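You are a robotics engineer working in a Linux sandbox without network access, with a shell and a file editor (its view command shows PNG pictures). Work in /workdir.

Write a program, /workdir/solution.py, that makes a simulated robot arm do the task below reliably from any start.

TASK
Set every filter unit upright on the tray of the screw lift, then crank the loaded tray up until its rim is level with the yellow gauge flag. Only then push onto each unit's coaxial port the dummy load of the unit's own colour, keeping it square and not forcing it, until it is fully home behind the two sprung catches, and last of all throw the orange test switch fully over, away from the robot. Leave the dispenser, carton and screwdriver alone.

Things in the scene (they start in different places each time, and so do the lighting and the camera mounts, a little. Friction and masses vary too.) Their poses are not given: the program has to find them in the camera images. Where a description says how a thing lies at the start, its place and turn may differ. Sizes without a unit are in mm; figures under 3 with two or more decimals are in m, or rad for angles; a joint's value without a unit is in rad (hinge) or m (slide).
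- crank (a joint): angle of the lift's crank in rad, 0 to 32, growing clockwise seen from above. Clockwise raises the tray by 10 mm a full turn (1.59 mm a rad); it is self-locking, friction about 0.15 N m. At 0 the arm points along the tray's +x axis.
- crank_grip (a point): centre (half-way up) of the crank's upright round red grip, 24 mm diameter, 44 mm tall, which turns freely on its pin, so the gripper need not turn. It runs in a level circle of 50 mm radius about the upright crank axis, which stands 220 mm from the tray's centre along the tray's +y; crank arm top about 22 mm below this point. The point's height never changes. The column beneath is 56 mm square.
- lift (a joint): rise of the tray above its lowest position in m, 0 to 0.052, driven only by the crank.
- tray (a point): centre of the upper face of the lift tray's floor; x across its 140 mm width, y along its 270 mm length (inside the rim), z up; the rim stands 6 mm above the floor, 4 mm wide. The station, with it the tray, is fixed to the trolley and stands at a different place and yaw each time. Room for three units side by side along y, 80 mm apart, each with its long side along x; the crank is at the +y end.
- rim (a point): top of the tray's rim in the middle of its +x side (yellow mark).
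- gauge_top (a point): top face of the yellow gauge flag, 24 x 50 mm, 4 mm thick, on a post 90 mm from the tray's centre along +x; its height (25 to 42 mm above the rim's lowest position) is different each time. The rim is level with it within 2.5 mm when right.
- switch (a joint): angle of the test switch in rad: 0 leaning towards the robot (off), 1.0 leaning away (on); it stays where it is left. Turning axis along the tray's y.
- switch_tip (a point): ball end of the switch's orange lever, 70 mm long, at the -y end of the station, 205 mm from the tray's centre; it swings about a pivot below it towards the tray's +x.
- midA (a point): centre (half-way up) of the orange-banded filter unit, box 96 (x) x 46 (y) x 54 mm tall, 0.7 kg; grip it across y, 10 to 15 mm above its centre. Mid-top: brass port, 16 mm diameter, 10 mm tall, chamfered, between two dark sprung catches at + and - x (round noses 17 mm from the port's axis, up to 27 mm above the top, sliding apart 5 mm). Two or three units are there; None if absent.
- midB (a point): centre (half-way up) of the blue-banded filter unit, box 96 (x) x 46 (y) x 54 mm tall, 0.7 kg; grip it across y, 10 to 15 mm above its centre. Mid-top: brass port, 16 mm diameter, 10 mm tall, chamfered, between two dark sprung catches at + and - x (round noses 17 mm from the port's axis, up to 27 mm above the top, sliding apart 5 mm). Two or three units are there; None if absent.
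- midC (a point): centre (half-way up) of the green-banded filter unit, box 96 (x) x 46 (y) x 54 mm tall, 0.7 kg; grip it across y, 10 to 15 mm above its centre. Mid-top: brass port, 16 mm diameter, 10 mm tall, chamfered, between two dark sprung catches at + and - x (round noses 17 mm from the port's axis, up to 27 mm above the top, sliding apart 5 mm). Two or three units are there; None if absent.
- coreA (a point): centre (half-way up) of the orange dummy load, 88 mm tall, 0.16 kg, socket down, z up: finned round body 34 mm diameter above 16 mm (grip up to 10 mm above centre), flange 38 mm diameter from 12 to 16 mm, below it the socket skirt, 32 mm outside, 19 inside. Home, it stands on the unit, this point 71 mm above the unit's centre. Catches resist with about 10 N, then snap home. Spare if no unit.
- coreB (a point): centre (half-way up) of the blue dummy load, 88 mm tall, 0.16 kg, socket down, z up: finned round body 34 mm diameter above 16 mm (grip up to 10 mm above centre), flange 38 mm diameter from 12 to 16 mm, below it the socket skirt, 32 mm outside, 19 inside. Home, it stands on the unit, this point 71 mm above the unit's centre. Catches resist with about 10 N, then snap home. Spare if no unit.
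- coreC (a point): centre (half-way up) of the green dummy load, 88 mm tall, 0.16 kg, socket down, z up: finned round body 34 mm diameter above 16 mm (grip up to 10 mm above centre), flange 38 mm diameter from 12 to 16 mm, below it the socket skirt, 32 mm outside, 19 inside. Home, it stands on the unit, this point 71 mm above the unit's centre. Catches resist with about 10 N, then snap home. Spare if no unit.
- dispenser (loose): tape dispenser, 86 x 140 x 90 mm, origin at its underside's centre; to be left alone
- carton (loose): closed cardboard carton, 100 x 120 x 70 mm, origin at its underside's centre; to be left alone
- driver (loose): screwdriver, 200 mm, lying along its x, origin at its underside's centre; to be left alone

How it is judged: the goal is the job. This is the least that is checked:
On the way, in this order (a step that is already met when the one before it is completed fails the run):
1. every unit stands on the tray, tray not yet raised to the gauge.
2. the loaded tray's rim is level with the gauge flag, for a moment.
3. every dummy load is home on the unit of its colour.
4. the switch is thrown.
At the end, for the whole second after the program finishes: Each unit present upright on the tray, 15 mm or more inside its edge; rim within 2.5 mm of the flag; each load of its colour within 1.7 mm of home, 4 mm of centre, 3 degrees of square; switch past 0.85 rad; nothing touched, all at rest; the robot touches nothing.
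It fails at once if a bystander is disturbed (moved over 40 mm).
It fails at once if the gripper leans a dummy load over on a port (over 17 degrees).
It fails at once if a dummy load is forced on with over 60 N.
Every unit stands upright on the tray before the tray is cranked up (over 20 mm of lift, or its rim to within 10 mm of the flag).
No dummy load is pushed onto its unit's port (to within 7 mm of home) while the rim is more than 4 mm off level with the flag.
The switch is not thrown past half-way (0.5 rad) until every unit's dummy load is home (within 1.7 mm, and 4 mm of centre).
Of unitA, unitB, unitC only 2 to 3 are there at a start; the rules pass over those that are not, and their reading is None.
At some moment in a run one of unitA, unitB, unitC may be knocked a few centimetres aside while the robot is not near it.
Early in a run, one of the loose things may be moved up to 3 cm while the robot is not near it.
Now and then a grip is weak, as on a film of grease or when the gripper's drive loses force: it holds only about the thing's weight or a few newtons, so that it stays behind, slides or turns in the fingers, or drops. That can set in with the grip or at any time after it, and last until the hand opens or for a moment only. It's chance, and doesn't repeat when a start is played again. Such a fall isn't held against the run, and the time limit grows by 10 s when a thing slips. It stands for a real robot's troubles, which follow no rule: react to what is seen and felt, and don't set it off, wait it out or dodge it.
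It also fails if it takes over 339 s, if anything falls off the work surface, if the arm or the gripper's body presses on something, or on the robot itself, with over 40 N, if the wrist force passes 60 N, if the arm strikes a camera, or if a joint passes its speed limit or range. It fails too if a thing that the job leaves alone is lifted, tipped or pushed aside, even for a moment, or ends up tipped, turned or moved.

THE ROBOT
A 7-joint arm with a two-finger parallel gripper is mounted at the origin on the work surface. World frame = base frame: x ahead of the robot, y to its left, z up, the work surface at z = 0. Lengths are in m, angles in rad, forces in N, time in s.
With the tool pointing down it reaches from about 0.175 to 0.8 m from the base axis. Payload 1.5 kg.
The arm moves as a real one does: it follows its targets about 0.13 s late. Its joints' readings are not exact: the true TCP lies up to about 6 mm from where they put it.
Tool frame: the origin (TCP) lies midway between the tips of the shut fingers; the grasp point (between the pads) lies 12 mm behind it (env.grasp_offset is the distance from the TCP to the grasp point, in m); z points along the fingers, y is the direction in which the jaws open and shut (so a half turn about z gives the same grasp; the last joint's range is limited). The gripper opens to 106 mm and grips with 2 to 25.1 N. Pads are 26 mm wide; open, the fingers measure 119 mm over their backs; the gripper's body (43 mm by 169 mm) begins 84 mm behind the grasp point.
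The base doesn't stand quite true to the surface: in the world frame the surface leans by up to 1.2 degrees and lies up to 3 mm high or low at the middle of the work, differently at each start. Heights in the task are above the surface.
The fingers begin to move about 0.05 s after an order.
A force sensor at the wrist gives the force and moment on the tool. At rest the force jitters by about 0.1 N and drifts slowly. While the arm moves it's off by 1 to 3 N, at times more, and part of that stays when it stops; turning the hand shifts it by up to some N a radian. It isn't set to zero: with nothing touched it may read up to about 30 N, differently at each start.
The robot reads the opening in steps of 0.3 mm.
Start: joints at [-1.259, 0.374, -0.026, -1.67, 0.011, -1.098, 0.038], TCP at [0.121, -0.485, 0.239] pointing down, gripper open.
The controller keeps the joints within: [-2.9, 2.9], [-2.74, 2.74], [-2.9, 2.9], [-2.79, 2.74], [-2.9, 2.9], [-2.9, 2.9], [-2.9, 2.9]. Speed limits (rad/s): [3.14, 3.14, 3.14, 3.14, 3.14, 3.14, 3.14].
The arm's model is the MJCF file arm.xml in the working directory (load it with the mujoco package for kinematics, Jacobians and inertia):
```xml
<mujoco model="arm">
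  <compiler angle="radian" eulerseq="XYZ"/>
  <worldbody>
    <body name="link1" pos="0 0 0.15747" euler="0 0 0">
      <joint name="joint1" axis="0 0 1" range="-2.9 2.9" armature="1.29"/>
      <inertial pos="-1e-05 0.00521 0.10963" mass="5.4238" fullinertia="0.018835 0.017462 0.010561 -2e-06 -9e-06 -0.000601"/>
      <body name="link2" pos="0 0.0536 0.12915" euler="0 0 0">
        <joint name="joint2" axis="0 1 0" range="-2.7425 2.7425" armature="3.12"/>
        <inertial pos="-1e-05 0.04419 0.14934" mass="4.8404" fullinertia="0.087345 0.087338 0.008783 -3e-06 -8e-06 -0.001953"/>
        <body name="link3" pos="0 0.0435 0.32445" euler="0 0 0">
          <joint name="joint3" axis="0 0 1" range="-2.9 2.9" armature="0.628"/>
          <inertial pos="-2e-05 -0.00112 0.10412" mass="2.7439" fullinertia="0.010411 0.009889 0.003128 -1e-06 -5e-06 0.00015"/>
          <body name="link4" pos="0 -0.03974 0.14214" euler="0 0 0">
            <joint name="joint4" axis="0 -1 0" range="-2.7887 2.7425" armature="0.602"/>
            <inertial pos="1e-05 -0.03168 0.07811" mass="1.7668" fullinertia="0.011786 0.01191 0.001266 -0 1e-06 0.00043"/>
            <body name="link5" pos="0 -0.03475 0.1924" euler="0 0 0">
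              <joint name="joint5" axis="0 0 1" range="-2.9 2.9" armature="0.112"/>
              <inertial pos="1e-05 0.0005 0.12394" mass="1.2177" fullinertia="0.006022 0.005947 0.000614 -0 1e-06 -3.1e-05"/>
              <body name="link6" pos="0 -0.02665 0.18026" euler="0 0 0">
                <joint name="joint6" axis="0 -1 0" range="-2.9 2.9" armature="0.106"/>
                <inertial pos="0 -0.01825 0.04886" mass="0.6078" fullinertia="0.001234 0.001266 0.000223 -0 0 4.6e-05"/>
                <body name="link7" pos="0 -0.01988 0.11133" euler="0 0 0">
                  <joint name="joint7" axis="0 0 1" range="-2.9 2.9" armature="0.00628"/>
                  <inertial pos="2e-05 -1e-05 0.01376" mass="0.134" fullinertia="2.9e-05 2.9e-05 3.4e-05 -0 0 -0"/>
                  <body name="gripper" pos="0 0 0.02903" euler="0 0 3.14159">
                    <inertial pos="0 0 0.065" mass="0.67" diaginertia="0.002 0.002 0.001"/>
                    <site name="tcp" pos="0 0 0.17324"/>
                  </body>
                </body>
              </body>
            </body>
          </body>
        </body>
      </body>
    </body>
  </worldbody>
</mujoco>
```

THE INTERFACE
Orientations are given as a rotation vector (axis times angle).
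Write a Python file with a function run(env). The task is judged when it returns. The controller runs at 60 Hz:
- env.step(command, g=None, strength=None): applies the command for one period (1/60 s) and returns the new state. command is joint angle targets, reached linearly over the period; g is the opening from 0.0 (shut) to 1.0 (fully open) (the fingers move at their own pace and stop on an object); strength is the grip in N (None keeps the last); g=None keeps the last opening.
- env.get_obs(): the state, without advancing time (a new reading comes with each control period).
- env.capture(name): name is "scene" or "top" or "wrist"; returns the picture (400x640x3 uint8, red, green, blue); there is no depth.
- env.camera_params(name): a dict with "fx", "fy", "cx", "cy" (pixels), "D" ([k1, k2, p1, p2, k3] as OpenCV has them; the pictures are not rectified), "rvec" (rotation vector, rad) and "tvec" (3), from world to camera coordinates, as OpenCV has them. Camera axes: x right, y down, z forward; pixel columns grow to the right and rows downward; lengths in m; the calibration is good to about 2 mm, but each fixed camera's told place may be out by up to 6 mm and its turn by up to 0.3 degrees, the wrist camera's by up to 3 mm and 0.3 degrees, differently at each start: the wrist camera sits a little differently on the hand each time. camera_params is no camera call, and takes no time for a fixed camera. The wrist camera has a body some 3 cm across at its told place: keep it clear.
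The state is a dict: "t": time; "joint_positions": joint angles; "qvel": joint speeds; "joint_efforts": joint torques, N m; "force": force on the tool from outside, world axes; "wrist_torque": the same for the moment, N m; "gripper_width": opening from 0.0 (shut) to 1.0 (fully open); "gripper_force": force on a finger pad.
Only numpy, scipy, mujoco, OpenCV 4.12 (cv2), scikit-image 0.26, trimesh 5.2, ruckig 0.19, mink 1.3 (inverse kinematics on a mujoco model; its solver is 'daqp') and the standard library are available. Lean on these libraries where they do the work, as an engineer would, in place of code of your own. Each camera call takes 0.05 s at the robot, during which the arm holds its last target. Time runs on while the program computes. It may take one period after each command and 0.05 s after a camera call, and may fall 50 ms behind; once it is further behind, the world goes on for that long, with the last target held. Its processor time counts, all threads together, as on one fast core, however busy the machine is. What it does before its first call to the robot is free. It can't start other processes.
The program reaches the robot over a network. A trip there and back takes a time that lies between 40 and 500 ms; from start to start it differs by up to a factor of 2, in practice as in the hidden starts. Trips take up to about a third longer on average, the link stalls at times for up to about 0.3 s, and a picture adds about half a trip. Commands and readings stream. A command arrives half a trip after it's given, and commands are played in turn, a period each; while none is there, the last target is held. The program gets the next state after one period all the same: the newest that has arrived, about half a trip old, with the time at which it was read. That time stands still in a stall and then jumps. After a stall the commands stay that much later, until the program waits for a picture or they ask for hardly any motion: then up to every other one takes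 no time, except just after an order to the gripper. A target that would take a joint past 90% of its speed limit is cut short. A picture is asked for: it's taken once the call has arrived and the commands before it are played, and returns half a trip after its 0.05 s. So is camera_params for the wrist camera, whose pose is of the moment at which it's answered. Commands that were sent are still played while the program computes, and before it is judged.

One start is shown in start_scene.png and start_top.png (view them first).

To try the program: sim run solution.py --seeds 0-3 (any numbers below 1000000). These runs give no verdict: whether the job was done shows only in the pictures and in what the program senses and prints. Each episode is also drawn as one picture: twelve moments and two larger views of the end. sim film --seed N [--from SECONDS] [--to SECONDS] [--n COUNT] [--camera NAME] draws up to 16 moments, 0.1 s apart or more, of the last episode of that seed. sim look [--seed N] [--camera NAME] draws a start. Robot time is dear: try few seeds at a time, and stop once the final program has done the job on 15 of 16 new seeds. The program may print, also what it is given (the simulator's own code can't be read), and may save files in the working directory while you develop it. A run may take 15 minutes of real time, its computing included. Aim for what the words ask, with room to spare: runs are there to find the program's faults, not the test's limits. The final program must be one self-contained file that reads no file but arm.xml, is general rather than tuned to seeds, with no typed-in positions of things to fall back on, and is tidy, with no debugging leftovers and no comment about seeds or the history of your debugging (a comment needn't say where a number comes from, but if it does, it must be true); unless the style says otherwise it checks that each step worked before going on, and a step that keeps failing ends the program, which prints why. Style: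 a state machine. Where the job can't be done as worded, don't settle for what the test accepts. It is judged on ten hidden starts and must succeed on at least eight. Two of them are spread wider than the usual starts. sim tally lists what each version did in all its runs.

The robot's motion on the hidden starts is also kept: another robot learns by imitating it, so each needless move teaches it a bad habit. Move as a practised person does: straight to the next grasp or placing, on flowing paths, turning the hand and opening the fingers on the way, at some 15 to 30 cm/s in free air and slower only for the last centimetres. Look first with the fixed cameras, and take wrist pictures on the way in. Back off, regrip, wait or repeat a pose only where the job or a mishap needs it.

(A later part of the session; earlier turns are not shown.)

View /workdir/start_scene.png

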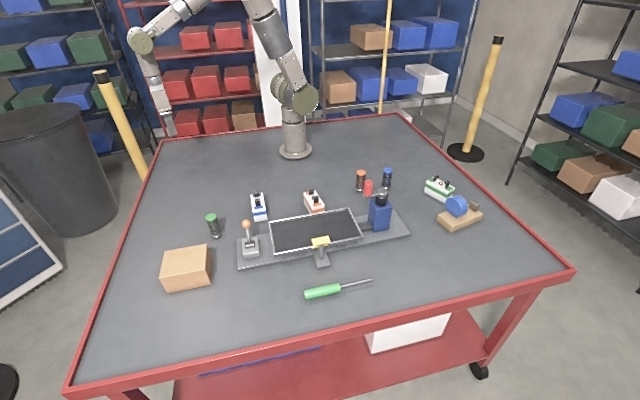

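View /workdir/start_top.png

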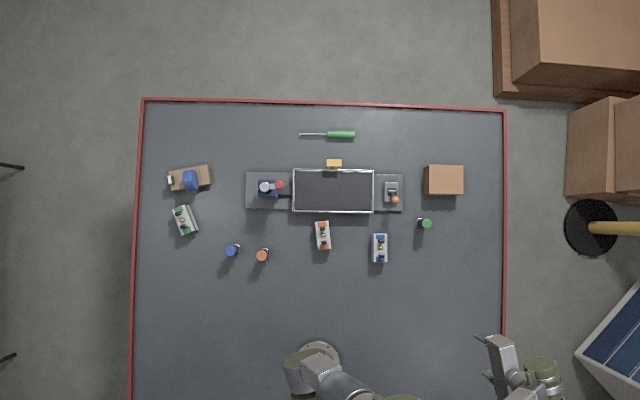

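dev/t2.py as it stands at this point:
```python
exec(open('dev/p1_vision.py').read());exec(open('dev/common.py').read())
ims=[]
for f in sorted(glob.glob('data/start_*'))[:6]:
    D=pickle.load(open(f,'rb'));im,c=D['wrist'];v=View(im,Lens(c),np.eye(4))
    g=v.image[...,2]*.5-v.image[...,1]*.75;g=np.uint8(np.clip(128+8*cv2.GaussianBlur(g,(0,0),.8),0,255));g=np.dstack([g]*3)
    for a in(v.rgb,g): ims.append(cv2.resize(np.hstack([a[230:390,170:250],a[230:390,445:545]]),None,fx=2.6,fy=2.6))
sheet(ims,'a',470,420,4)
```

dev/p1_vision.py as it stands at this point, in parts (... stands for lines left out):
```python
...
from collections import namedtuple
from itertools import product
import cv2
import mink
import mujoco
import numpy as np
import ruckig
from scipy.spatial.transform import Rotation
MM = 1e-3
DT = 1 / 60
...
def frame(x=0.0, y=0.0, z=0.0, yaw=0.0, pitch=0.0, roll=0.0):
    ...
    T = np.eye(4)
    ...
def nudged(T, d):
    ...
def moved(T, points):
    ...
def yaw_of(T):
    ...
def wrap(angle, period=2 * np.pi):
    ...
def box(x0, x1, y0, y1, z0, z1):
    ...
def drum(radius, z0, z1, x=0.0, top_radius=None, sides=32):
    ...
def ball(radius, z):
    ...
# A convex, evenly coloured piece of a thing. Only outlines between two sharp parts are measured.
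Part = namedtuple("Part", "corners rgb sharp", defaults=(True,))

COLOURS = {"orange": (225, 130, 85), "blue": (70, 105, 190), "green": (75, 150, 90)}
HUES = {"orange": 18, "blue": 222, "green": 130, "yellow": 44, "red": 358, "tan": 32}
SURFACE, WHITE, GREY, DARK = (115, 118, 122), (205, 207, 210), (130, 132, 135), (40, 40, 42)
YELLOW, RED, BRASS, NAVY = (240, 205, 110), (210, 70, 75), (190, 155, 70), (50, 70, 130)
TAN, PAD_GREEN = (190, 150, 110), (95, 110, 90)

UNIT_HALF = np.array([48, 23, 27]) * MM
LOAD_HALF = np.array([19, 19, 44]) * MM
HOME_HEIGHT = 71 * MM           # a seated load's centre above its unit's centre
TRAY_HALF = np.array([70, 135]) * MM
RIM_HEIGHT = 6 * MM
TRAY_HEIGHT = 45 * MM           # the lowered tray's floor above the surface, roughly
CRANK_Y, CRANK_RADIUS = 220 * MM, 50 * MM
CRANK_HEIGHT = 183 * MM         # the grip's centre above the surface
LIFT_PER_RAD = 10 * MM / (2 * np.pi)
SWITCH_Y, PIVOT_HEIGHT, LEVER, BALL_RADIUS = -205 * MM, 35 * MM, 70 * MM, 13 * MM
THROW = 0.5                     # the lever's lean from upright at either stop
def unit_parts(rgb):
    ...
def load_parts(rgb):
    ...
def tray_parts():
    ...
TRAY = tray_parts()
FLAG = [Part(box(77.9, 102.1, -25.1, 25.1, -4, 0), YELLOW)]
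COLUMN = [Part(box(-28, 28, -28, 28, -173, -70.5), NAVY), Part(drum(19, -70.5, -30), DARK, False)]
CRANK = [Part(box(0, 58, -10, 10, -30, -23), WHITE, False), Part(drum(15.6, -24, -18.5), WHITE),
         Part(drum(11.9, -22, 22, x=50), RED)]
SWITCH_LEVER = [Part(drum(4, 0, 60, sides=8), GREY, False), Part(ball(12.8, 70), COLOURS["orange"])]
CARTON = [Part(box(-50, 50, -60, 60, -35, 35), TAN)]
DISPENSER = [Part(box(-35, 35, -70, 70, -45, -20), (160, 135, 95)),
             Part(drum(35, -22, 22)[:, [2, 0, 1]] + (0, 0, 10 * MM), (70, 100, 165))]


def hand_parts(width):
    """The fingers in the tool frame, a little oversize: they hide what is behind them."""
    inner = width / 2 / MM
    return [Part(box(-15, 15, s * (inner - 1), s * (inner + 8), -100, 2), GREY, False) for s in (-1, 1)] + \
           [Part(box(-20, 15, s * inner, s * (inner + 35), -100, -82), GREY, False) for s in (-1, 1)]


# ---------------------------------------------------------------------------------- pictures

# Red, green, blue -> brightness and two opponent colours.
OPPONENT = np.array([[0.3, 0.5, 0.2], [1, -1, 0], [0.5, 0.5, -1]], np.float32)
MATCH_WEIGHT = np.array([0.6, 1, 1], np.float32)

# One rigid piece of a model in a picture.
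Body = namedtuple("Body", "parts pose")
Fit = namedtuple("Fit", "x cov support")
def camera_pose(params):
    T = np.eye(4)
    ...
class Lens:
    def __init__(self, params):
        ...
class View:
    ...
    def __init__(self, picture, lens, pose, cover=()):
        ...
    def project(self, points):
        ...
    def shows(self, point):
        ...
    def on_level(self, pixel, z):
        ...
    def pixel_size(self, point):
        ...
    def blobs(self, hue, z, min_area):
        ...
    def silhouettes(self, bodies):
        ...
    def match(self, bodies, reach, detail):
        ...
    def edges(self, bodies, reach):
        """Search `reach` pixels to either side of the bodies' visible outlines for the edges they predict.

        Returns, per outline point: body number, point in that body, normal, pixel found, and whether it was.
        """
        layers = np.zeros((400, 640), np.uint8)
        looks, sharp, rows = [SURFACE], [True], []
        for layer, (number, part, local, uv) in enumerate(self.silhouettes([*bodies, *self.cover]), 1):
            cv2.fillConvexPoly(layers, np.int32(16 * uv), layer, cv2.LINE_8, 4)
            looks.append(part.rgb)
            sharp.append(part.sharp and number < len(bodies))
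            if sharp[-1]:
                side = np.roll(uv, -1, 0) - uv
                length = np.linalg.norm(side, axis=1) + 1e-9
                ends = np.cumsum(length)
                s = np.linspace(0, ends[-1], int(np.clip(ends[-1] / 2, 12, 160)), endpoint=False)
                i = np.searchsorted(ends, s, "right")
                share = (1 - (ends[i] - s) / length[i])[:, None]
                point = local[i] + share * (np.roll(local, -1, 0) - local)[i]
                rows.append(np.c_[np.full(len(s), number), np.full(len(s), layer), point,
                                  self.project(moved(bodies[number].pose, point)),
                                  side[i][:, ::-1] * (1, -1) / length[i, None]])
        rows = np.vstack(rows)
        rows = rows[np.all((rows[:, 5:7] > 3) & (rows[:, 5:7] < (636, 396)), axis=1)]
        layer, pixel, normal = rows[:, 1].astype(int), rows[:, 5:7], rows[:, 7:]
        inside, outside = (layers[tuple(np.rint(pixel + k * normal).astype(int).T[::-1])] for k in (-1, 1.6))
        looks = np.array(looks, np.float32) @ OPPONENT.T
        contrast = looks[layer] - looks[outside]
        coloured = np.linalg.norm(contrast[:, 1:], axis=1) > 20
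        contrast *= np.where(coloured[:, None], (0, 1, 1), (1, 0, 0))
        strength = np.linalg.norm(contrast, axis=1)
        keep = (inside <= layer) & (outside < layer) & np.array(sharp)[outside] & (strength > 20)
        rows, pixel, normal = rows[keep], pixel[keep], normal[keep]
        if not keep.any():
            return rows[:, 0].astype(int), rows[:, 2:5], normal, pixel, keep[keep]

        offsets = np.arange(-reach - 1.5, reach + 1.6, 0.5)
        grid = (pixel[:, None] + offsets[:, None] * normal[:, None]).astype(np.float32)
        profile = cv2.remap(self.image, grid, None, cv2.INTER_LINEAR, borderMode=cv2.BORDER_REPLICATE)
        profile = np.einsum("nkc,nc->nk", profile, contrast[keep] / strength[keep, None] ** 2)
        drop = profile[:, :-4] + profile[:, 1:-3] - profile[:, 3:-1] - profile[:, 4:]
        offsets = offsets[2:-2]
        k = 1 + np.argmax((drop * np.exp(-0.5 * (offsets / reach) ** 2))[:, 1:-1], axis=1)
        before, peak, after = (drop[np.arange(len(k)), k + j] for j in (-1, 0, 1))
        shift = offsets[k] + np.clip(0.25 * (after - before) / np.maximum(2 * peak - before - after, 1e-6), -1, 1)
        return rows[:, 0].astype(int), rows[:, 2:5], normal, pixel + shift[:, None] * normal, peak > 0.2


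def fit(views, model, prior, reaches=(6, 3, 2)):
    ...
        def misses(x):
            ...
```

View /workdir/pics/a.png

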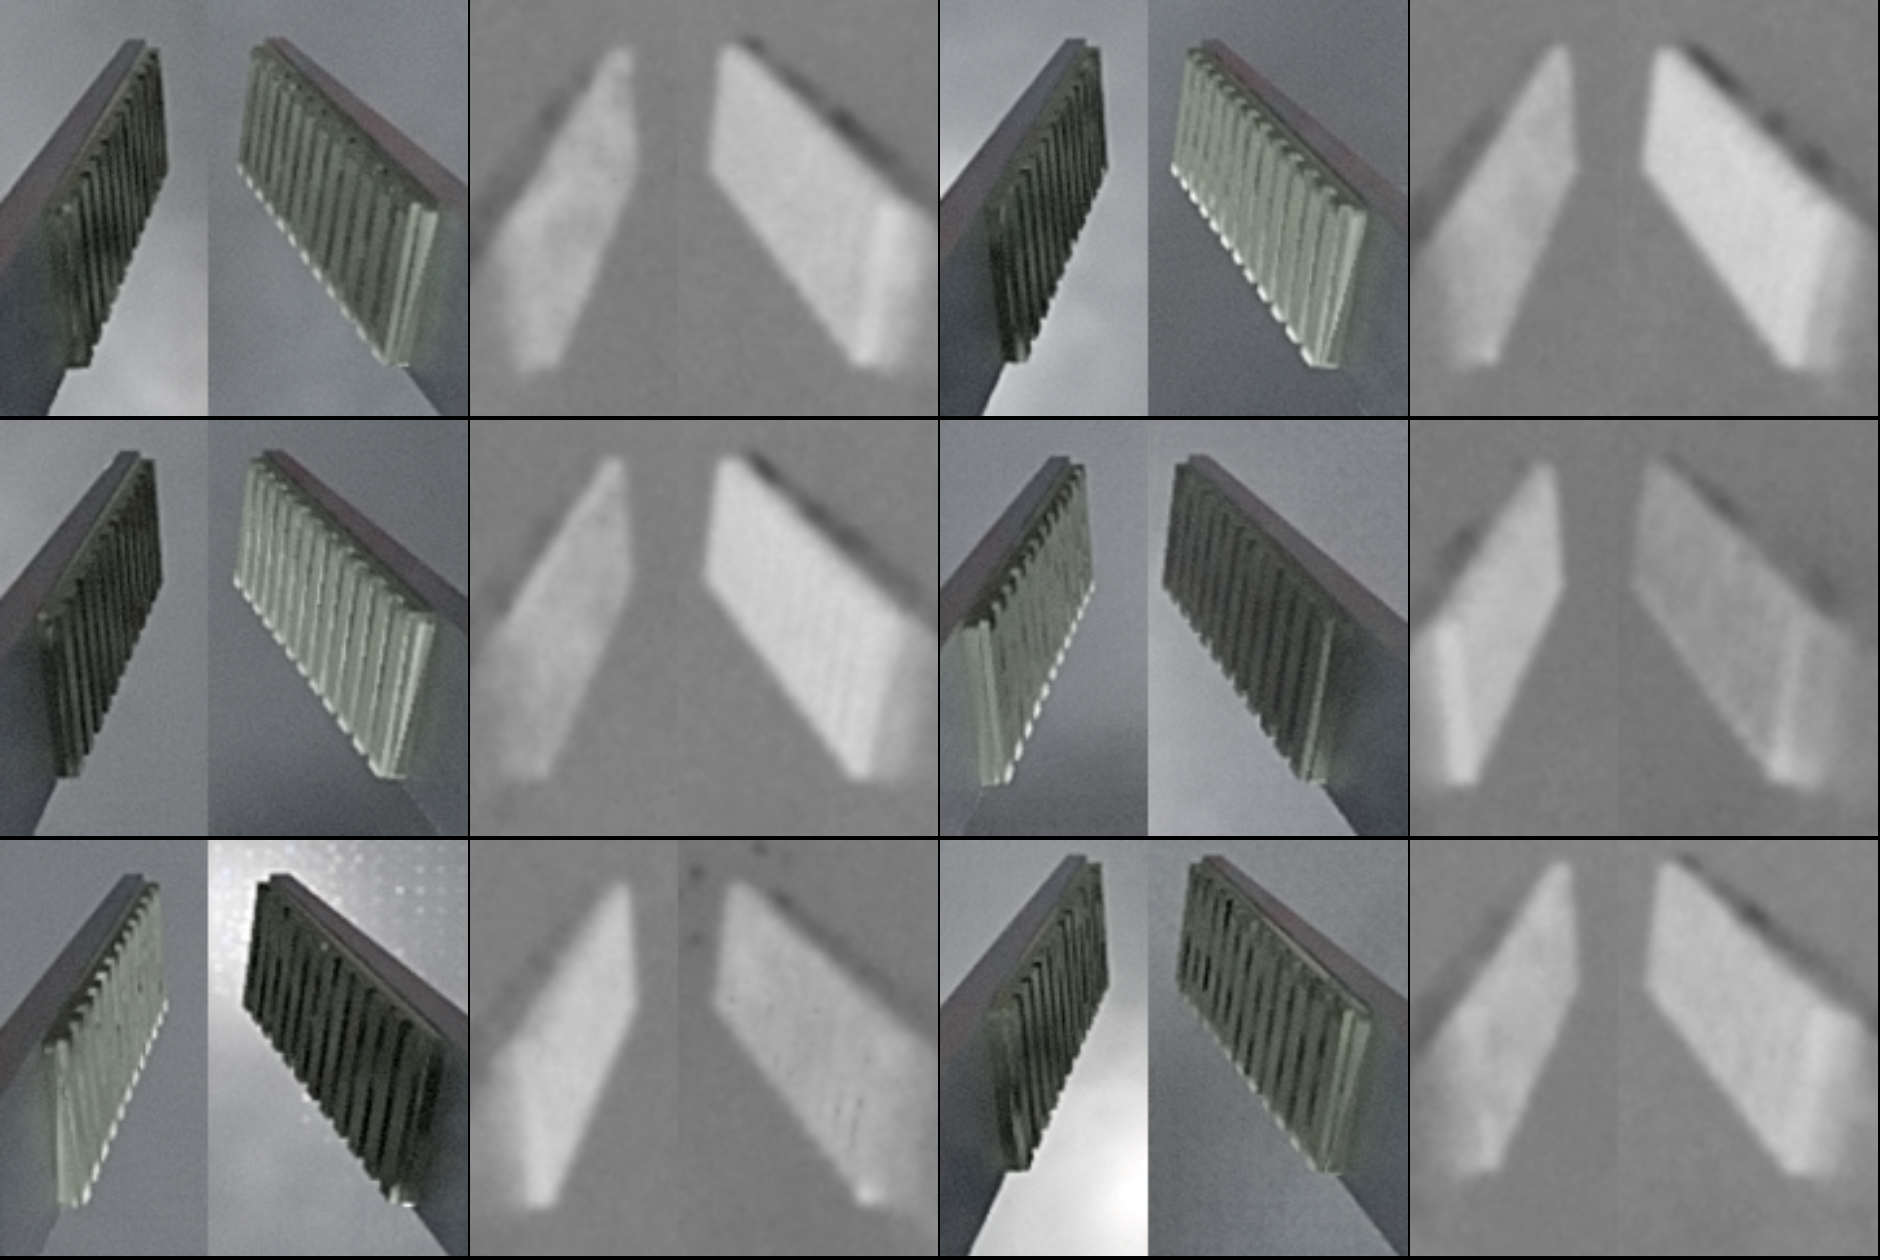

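```bash
cd /workdir; python - <<'E'
s=open('dev/p1_vision.py').read()
a=s.index('def hand_parts');b=s.index('# ---------------------------------------------------------------------------------- pictures')
s=s[:a]+'''# The hand's frame has its origin at the grasp point, z towards the wrist and x towards the camera.


def pad_parts(width):
    inner = width / 2 / MM
    return [Part(box(-12.5, 12.5, s * inner, s * (inner + 2), -10, 41), PAD_GREEN) for s in (-1, 1)]


def finger_parts(width):
    """The fingers, a little oversize: they hide what is behind them."""
    inner = width / 2 / MM
    return [Part(box(-14, 14, s * (inner - 0.5), s * (inner + thickness), bottom, 84), GREY, False)
            for s in (-1, 1) for thickness, bottom in ((7, -13), (34, 70))]


'''+s[b:]
s=s.replace('(95, 110, 90)','(95, 105, 88)').replace('axis=1) > 20','axis=1) > 15').replace('(strength > 20)','(strength > 15)')
open('dev/p1_vision.py','w').write(s)
E
cat > dev/p2_world.py <<'E'


# ---------------------------------------------------------------------------------- the world

# An upright prism that the hand keeps clear of: a rectangle grown by a radius, solid up to `top`.
Obstacle = namedtuple("Obstacle", "x y yaw half_x half_y radius top")


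def block(pose, half_x, half_y, top, radius=0.0):
    return Obstacle(pose[0, 3], pose[1, 3], yaw_of(pose), half_x, half_y, radius, pose[2, 3] + top)


class Failure(Exception):
    """The job cannot go on."""


class Thing:
    """A loose thing, with its origin at its centre."""

    def __init__(self, kind, colour, parts, half, symmetry):
        self.kind, self.colour, self.parts, self.half = kind, colour, parts, np.array(half)
        self.symmetry = symmetry        # the least turn about its z after which it looks the same
        self.pose = None
        self.done = False

    def __str__(self):
        return f"the {self.colour} {self.kind}"

    @property
    def position(self):
        return self.pose[:3, 3]

    @property
    def upright(self):
        return self.pose[2, 2] > np.cos(0.2)

    def body(self, pose=None):
        return Body(self.parts, self.pose if pose is None else pose)

    def rests(self, fallen):
        """The orientations in which it can stand upright, or else lie on a level surface."""
        if not fallen:
            return [frame(yaw=yaw) for yaw in np.arange(0, self.symmetry or 0.1, np.pi / 12)]
        ways = [dict(pitch=np.pi / 2)] + [dict(roll=np.pi / 2)] * (self.kind == "unit")
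        return ([frame(yaw=yaw, **way) for way in ways for yaw in np.arange(0, 2 * np.pi, np.pi / 10)]
                + [frame(roll=np.pi) @ rest for rest in self.rests(False)])

    def obstacle(self):
        if self.kind == "load" and abs(self.pose[2, 2]) > 0.9:
            return block(self.pose, 0, 0, self.half[2], self.half[0])
        corners = moved(self.pose, np.vstack([part.corners for part in self.parts]))
        centre, size, degrees = cv2.minAreaRect(corners[:, :2].astype(np.float32))
        return Obstacle(*centre, np.radians(degrees), size[0] / 2, size[1] / 2, 0.0, corners[:, 2].max())

    def measure(self, views, pose, shift, tilt, reaches=(6, 3, 2)):
        """Refine a pose that is known to within `shift` and `tilt`. Returns it and its support."""
        result = fit(views, lambda x: [self.body(nudged(pose, x))], [shift] * 3 + [tilt, tilt, 0.1], reaches)
        return nudged(pose, result.x), result.support


class Station:
    """The screw lift with its crank, gauge flag and switch."""

    def __init__(self, tray):
        self.tray = tray                # the pose of the tray's floor
        self.lift = 3 * MM
        self.gap = 30 * MM              # the flag's top above the rim
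        self.angle = 0.0                # the crank's, clockwise
        self.gap_doubt, self.tilt_doubt = 8 * MM, 0.012

    @property
    def base(self):
        """The frame on the surface below the tray's centre."""
        return self.tray @ frame(z=-TRAY_HEIGHT - self.lift)

    @property
    def hub(self):
        """The frame on the crank's axis at the height of the grip's centre."""
        return self.base @ frame(0, CRANK_Y, CRANK_HEIGHT)

    @property
    def pivot(self):
        return self.base @ frame(0, SWITCH_Y, PIVOT_HEIGHT)

    def local(self, pose):
        return np.linalg.inv(self.tray) @ pose

    def floor(self, point):
        """The frame of the level, tray or surface, that lies below a point."""
        on_tray = np.all(np.abs(moved(np.linalg.inv(self.tray), point)[:2]) < TRAY_HALF)
        level = self.tray if on_tray else self.base
        return level @ frame(*moved(np.linalg.inv(level), point)[:2])

    def tray_bodies(self, x):
        """Tray and flag, with the tray's pose changed by x[:6] and the gap by x[6]."""
        tray = nudged(self.tray, x)
        return [Body(TRAY, tray), Body(FLAG, tray @ frame(z=RIM_HEIGHT + self.gap + x[6]))]

    def bodies(self, x=np.zeros(9)):
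        """The whole station; x[7] changes the lift and x[8] the crank's angle."""
        shift = nudged(self.tray, x) @ frame(z=-x[7]) @ np.linalg.inv(self.tray)
        return self.tray_bodies(x) + [Body(SWITCH_LEVER, shift @ self.pivot @ frame(pitch=-THROW)),
                                      Body(COLUMN, shift @ self.hub),
                                      Body(CRANK, shift @ self.hub @ frame(yaw=-self.angle - x[8]))]

    @classmethod
    def find(cls, top, scene):
        """Find the station in the fixed cameras' pictures by its yellow flag and its red grip."""
        guesses = []
        for flag, grip in product(top.blobs("yellow", TRAY_HEIGHT + 0.04, 4e-4),
                                  top.blobs("red", CRANK_HEIGHT + 0.01, 2e-4)):
            if not 0.16 < np.linalg.norm((grip - flag)[:2]) < 0.32:
                continue
            bearing = np.arctan2(grip[1] - flag[1], grip[0] - flag[0]) - np.arctan2(CRANK_Y, -0.09)
            for yaw in bearing + np.arange(-0.3, 0.31, 0.04):
                station = cls(frame(*flag[:2], TRAY_HEIGHT + 3 * MM, yaw) @ frame(-0.09))
                score, shift = top.match(station.bodies()[:-1], 0.015, 0)
                station.tray[:3, 3] += shift
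                x, y, _ = moved(np.linalg.inv(station.hub), grip)
                station.angle = np.arctan2(-y, x)
                guesses.append((score - 5 * abs(np.hypot(x, y) - CRANK_RADIUS), station))
        score, station = max(guesses, key=lambda g: g[0], default=(0, None))
        if score < 0.35:
            raise Failure("the station is not to be seen")
        x = fit([top, scene], station.bodies, [0.01, 0.01, 0.005, 0.005, 0.005, 0.05, 0.008, 0.004, 0.2], (3, 2, 2)).x
        station.tray = nudged(station.tray, x)
        station.gap += x[6]
        station.angle += x[8]
        turns = round(((station.lift + x[7]) / LIFT_PER_RAD - station.angle) / (2 * np.pi))
        station.angle += 2 * np.pi * turns
        station.lift = station.angle * LIFT_PER_RAD
        return station

    def measure_tray(self, view):
        """Refine the tray's pose and the gap from a wrist picture. Returns whether it was seen."""
        prior = [0.006] * 3 + [self.tilt_doubt] * 2 + [0.02, self.gap_doubt]
        result = fit([view], self.tray_bodies, prior, (14, 8, 4, 2))
        if result.support < 0.6:
            return False
        doubt = np.sqrt(np.diag(result.cov))
        self.tray = nudged(self.tray, result.x)
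        self.gap += result.x[6]
        self.tilt_doubt, self.gap_doubt = doubt[3:5].max(), doubt[6]
        return True

    def turn_to(self, angle):
        rise = (angle - self.angle) * LIFT_PER_RAD
        self.angle, self.lift, self.gap = angle, self.lift + rise, self.gap - rise
        self.tray = self.tray @ frame(z=rise)
        return rise

    def obstacles(self):
        base, crank = self.base, self.hub @ frame(yaw=-self.angle)
        return [block(base @ frame(y=0.035), 0.065, 0.29, 0.008),
                block(self.tray, *TRAY_HALF + 4 * MM, RIM_HEIGHT),
                block(self.tray @ frame(0.09), 0.012, 0.025, RIM_HEIGHT + self.gap),
                block(self.pivot, 0.034, 0, LEVER + BALL_RADIUS, BALL_RADIUS),
                block(self.pivot, 0.036, 0.026, 0.01),
                block(self.hub, 0.028, 0.028, -0.07),
                block(crank @ frame(0.022), 0.022, 0, -0.019, 0.019),
                block(crank @ frame(CRANK_RADIUS), 0, 0, 0.022, 0.012)]

    def search(self, view, thing, spots, reach, rests):
        """Best (score, pose) of a thing resting within reach of one of the spots."""
        best = (0.0, None)
        for spot in spots:
            floor = self.floor(spot) @ frame(yaw=-yaw_of(self.tray))
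            for rest in rests:
                pose = floor @ frame(z=np.abs(rest[2, :3]) @ thing.half) @ rest
                score, shift = view.match([thing.body(pose)], reach, 2.5 * MM)
                if score > best[0]:
                    best = (score, nudged(pose, [*shift, 0, 0, 0]))
        return best
E
cat > dev/t3.py <<'E'
exec(open('dev/p1_vision.py').read());exec(open('dev/p2_world.py').read());exec(open('dev/common.py').read())
import time
m=mujoco.MjModel.from_xml_path('arm.xml');d=mujoco.MjData(m)
def fk(q):
    d.qpos[:]=q;mujoco.mj_kinematics(m,d);T=np.eye(4);T[:3,:3]=d.site_xmat[0].reshape(3,3);T[:3,3]=d.site_xpos[0];return T@frame(z=-.0115,roll=np.pi)
ims=[];ims2=[]
for f in sorted(glob.glob('data/start_*')):
    D=pickle.load(open(f,'rb'));top,scene,w=[View(D[n][0],Lens(D[n][1]),camera_pose(D[n][1])) for n in('top','scene','wrist')]
    H=fk(D['obs']['joint_positions']);mod=lambda x:[Body(pad_parts(.106),H@frame(*x))]
    r=fit([w],mod,[.002]*3,(8,5,3,3));print('pads',r.x*1e3,np.sqrt(np.diag(r.cov))*1e3,round(r.support,2));ims2.append(overlay(w,mod(r.x),2))
    t=time.time();S=Station.find(top,scene);print(' station',S.tray[:3,3]*1e3,yaw_of(S.tray),S.angle,S.gap,time.time()-t)
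    B=S.bodies()
    th=[Thing('unit',c,unit_parts(v),UNIT_HALF,np.pi) for c,v in COLOURS.items()]+[Thing('load',c,load_parts(v),LOAD_HALF,0) for c,v in COLOURS.items()]
    th+=[Thing('carton','tan',CARTON,(.05,.06,.035),np.pi),Thing('disp','blue',DISPENSER,(.043,.07,.045),np.pi)]
    for T in th:
        t=time.time();sp=top.blobs(T.colour,.06,1.5e-4);sp=[p for p in sp if 0.1<p[0]<.95 and abs(p[1])<.7]
        R=sorted([S.search(top,T,[p],.05,T.rests(False)) for p in sp],key=lambda a:-a[0]);U=[]
        for r in R:
            if r[1] is not None and all(np.linalg.norm(r[1][:3,3]-u[1][:3,3])>.04 for u in U):U.append(r)
        print('  ',T,len(sp),[(round(s,2),round(scene.match([T.body(p)],.012,0)[0],2)) for s,p in U[:3]],round(time.time()-t,2))
        if U[0][0]>.5:B.append(T.body(U[0][1]))
    o=cv2.resize(top.rgb,None,fx=2,fy=2)
    for _,part,_,u in top.silhouettes(B): cv2.polylines(o,[np.int32((u+.5)*2)],True,(255,255,0),1)
    ims.append(o[180:600,240:1040])
sheet(ims,'a',800,420,2);sheet(ims2,'b',800,320,2)
E
python dev/t3.py
```

View /workdir/pics/a.png

View /workdir/pics/b.png

```text
pads [-1.45 -0.39  0.68] [0.08 0.05 0.22] 0.62
 station [634.12  35.32  58.23] -0.12232950477937207 2.515106667727083 0.03256799815708424 0.2064528465270996
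   the orange unit 5 [(0.67, 0.45), (0.46, 0.18), (0.42, 0.0)] 0.1
   the blue unit 6 [(0.55, 0.36), (0.44, 0.05), (0.4, 0.02)] 0.12
   the green unit 2 [(0.32, 0.04), (0.31, 0.04)] 0.05
   the orange load 5 [(0.88, 0.82), (0.71, 0.65), (0.55, -0.1)] 0.01
   the blue load 6 [(0.84, 0.58), (0.6, 0.49), (0.43, 0.05)] 0.02
   the green load 2 [(0.79, 0.51), (0.62, -0.14)] 0.01
   the tan carton 5 [(0.9, 0.71), (0.38, -0.03), (0.33, 0.09)] 0.11
   the blue disp 6 [(0.43, 0.41), (0.41, 0.05), (0.26, 0.14)] 0.13
pads [-1.94  0.31 -0.79] [0.08 0.05 0.16] 0.66
 station [607.82  61.61  53.88] -0.09250459273612846 1.3272360203848999 0.024395920913077747 0.14493823051452637
   the orange unit 5 [(0.69, 0.66), (0.46, 0.16), (0.45, 0.02)] 0.11
   the blue unit 5 [(0.69, 0.6), (0.37, 0.2), (0.29, -0.01)] 0.11
   the green unit 2 [(0.33, 0.07), (0.3, 0.04)] 0.05
   the orange load 5 [(0.87, 0.75), (0.67, 0.51), (0.54, -0.13)] 0.01
   the blue load 5 [(0.87, 0.79), (0.58, 0.48), (0.42, -0.05)] 0.02
   the green load 2 [(0.72, 0.68), (0.68, -0.04)] 0.01
   the tan carton 3 [(0.87, 0.8), (0.28, 0.07), (0.17, 0.16)] 0.07
   the blue disp 5 [(0.5, 0.43), (0.42, 0.55), (0.23, 0.18)] 0.11
pads [0.35 0.6  0.23] [0.07 0.05 0.15] 0.66
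 station [608.18 -38.68  45.29] 0.01936880079971424 1.279557029006461 0.02792805092087594 0.09659290313720703
   the orange unit 5 [(0.56, 0.48), (0.48, 0.13), (0.42, 0.19)] 0.11
   the blue unit 5 [(0.62, 0.09), (0.43, 0.12), (0.36, 0.16)] 0.11
   the green unit 4 [(0.61, 0.52), (0.31, 0.08), (0.22, 0.07)] 0.09
   the orange load 5 [(0.89, 0.8), (0.68, 0.58), (0.55, 0.21)] 0.01
   the blue load 5 [(0.87, 0.73), (0.56, 0.52), (0.44, 0.13)] 0.01
   the green load 4 [(0.65, -0.11), (0.64, 0.64), (0.23, -0.05)] 0.01
   the tan carton 2 [(0.82, 0.7), (0.26, 0.08)] 0.05
   the blue disp 5 [(0.45, 0.42), (0.31, 0.54), (0.22, -0.01)] 0.11
pads [-1.12  2.6   0.39] [0.09 0.05 0.21] 0.55
 station [623.63  10.96  42.84] 0.10768442604766357 0.9769767524552493 0.03366881808784425 0.21484804153442383
   the orange unit 21 [(0.64, 0.28), (0.51, 0.03), (0.46, 0.1)] 0.42
   the blue unit 5 [(0.7, 0.48), (0.47, 0.16), (0.34, 0.02)] 0.11
   the green unit 2 [(0.3, 0.07), (0.29, 0.17)] 0.05
   the orange load 21 [(0.89, 0.49), (0.72, 0.65), (0.52, 0.36)] 0.04
   the blue load 5 [(0.84, 0.84), (0.67, 0.47), (0.53, 0.09)] 0.01
   the green load 2 [(0.8, 0.72), (0.59, -0.14)] 0.01
   the tan carton 4 [(0.87, 0.64), (0.36, 0.12), (0.34, 0.07)] 0.09
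   the blue disp 5 [(0.47, 0.5), (0.4, 0.26), (0.34, 0.26)] 0.11
pads [ 0.04 -0.54  2.31] [0.08 0.05 0.19] 0.6
 station [560.59  59.81  49.74] -0.026562542983890342 6.2231752501190885 0.031987497378094705 0.21268367767333984
   the orange unit 6 [(0.47, 0.02), (0.43, 0.04), (0.37, 0.08)] 0.13
   the blue unit 5 [(0.62, 0.41), (0.48, 0.19), (0.45, 0.06)] 0.09
   the green unit 2 [(0.33, 0.25), (0.31, 0.09)] 0.04
   the orange load 6 [(0.89, 0.64), (0.78, 0.45), (0.56, 0.33)] 0.01
   the blue load 5 [(0.86, 0.74), (0.64, 0.51), (0.48, 0.15)] 0.01
   the green load 2 [(0.75, 0.68), (0.55, -0.12)] 0.01
   the tan carton 5 [(0.84, 0.55), (0.38, 0.21), (0.36, -0.17)] 0.1
   the blue disp 5 [(0.47, 0.37), (0.43, 0.63), (0.32, 0.22)] 0.1
pads [ 2.1  -0.08 -1.42] [0.07 0.05 0.24] 0.64
 station [607.1   49.54  48.89] -0.05730422548310779 1.3589982735634791 0.02790817073307507 0.2545492649078369
   the orange unit 6 [(0.58, 0.38), (0.45, 0.17), (0.45, 0.16)] 0.12
   the blue unit 5 [(0.68, 0.52), (0.37, 0.17), (0.31, 0.02)] 0.1
   the green unit 4 [(0.61, 0.44), (0.34, 0.07), (0.31, 0.07)] 0.09
   the orange load 6 [(0.87, 0.82), (0.7, 0.65), (0.56, -0.12)] 0.02
   the blue load 5 [(0.67, 0.62), (0.61, 0.48), (0.37, -0.01)] 0.02
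   the green load 4 [(0.78, 0.77), (0.7, -0.14), (0.41, 0.1)] 0.01
   the tan carton 4 [(0.82, 0.61), (0.3, 0.12), (0.27, 0.03)] 0.1
   the blue disp 5 [(0.45, 0.46), (0.28, 0.22), (0.28, 0.11)] 0.11
pads [ 0.8   0.27 -2.27] [0.09 0.05 0.25] 0.54
 station [621.92 -55.51  54.87] -0.10486719598336067 1.2602515590257295 0.03279823202107157 0.22930669784545898
   the orange unit 5 [(0.68, 0.4), (0.49, -0.01), (0.42, 0.01)] 0.09
   the blue unit 5 [(0.62, 0.28), (0.47, 0.16), (0.38, 0.03)] 0.1
   the green unit 3 [(0.62, 0.34), (0.33, 0.03), (0.31, 0.24)] 0.06
   the orange load 5 [(0.89, 0.57), (0.68, 0.36), (0.63, 0.19)] 0.01
   the blue load 5 [(0.84, 0.67), (0.66, 0.45), (0.43, 0.26)] 0.01
   the green load 3 [(0.79, 0.68), (0.54, 0.11), (0.29, 0.44)] 0.01
   the tan carton 4 [(0.81, 0.53), (0.38, 0.31), (0.35, 0.12)] 0.09
   the blue disp 5 [(0.54, 0.61), (0.42, 0.16), (0.33, 0.24)] 0.11
pads [0.22 1.36 0.04] [0.07 0.05 0.18] 0.64
 station [607.92 -58.2   50.92] -0.06169862052298224 0.7286571163601137 0.02194389105586772 0.2703232765197754
   the orange unit 5 [(0.73, 0.54), (0.5, 0.12), (0.45, 0.18)] 0.11
   the blue unit 5 [(0.62, 0.57), (0.49, 0.11), (0.42, 0.19)] 0.11
   the green unit 2 [(0.28, 0.06), (0.27, 0.08)] 0.05
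   the orange load 5 [(0.87, 0.84), (0.72, 0.62), (0.58, -0.12)] 0.01
   the blue load 5 [(0.85, 0.83), (0.68, 0.47), (0.35, -0.03)] 0.01
   the green load 2 [(0.74, 0.74), (0.57, -0.05)] 0.01
   the tan carton 5 [(0.83, 0.86), (0.36, 0.29), (0.34, 0.12)] 0.12
   the blue disp 5 [(0.46, 0.33), (0.41, 0.72), (0.28, 0.57)] 0.11
```

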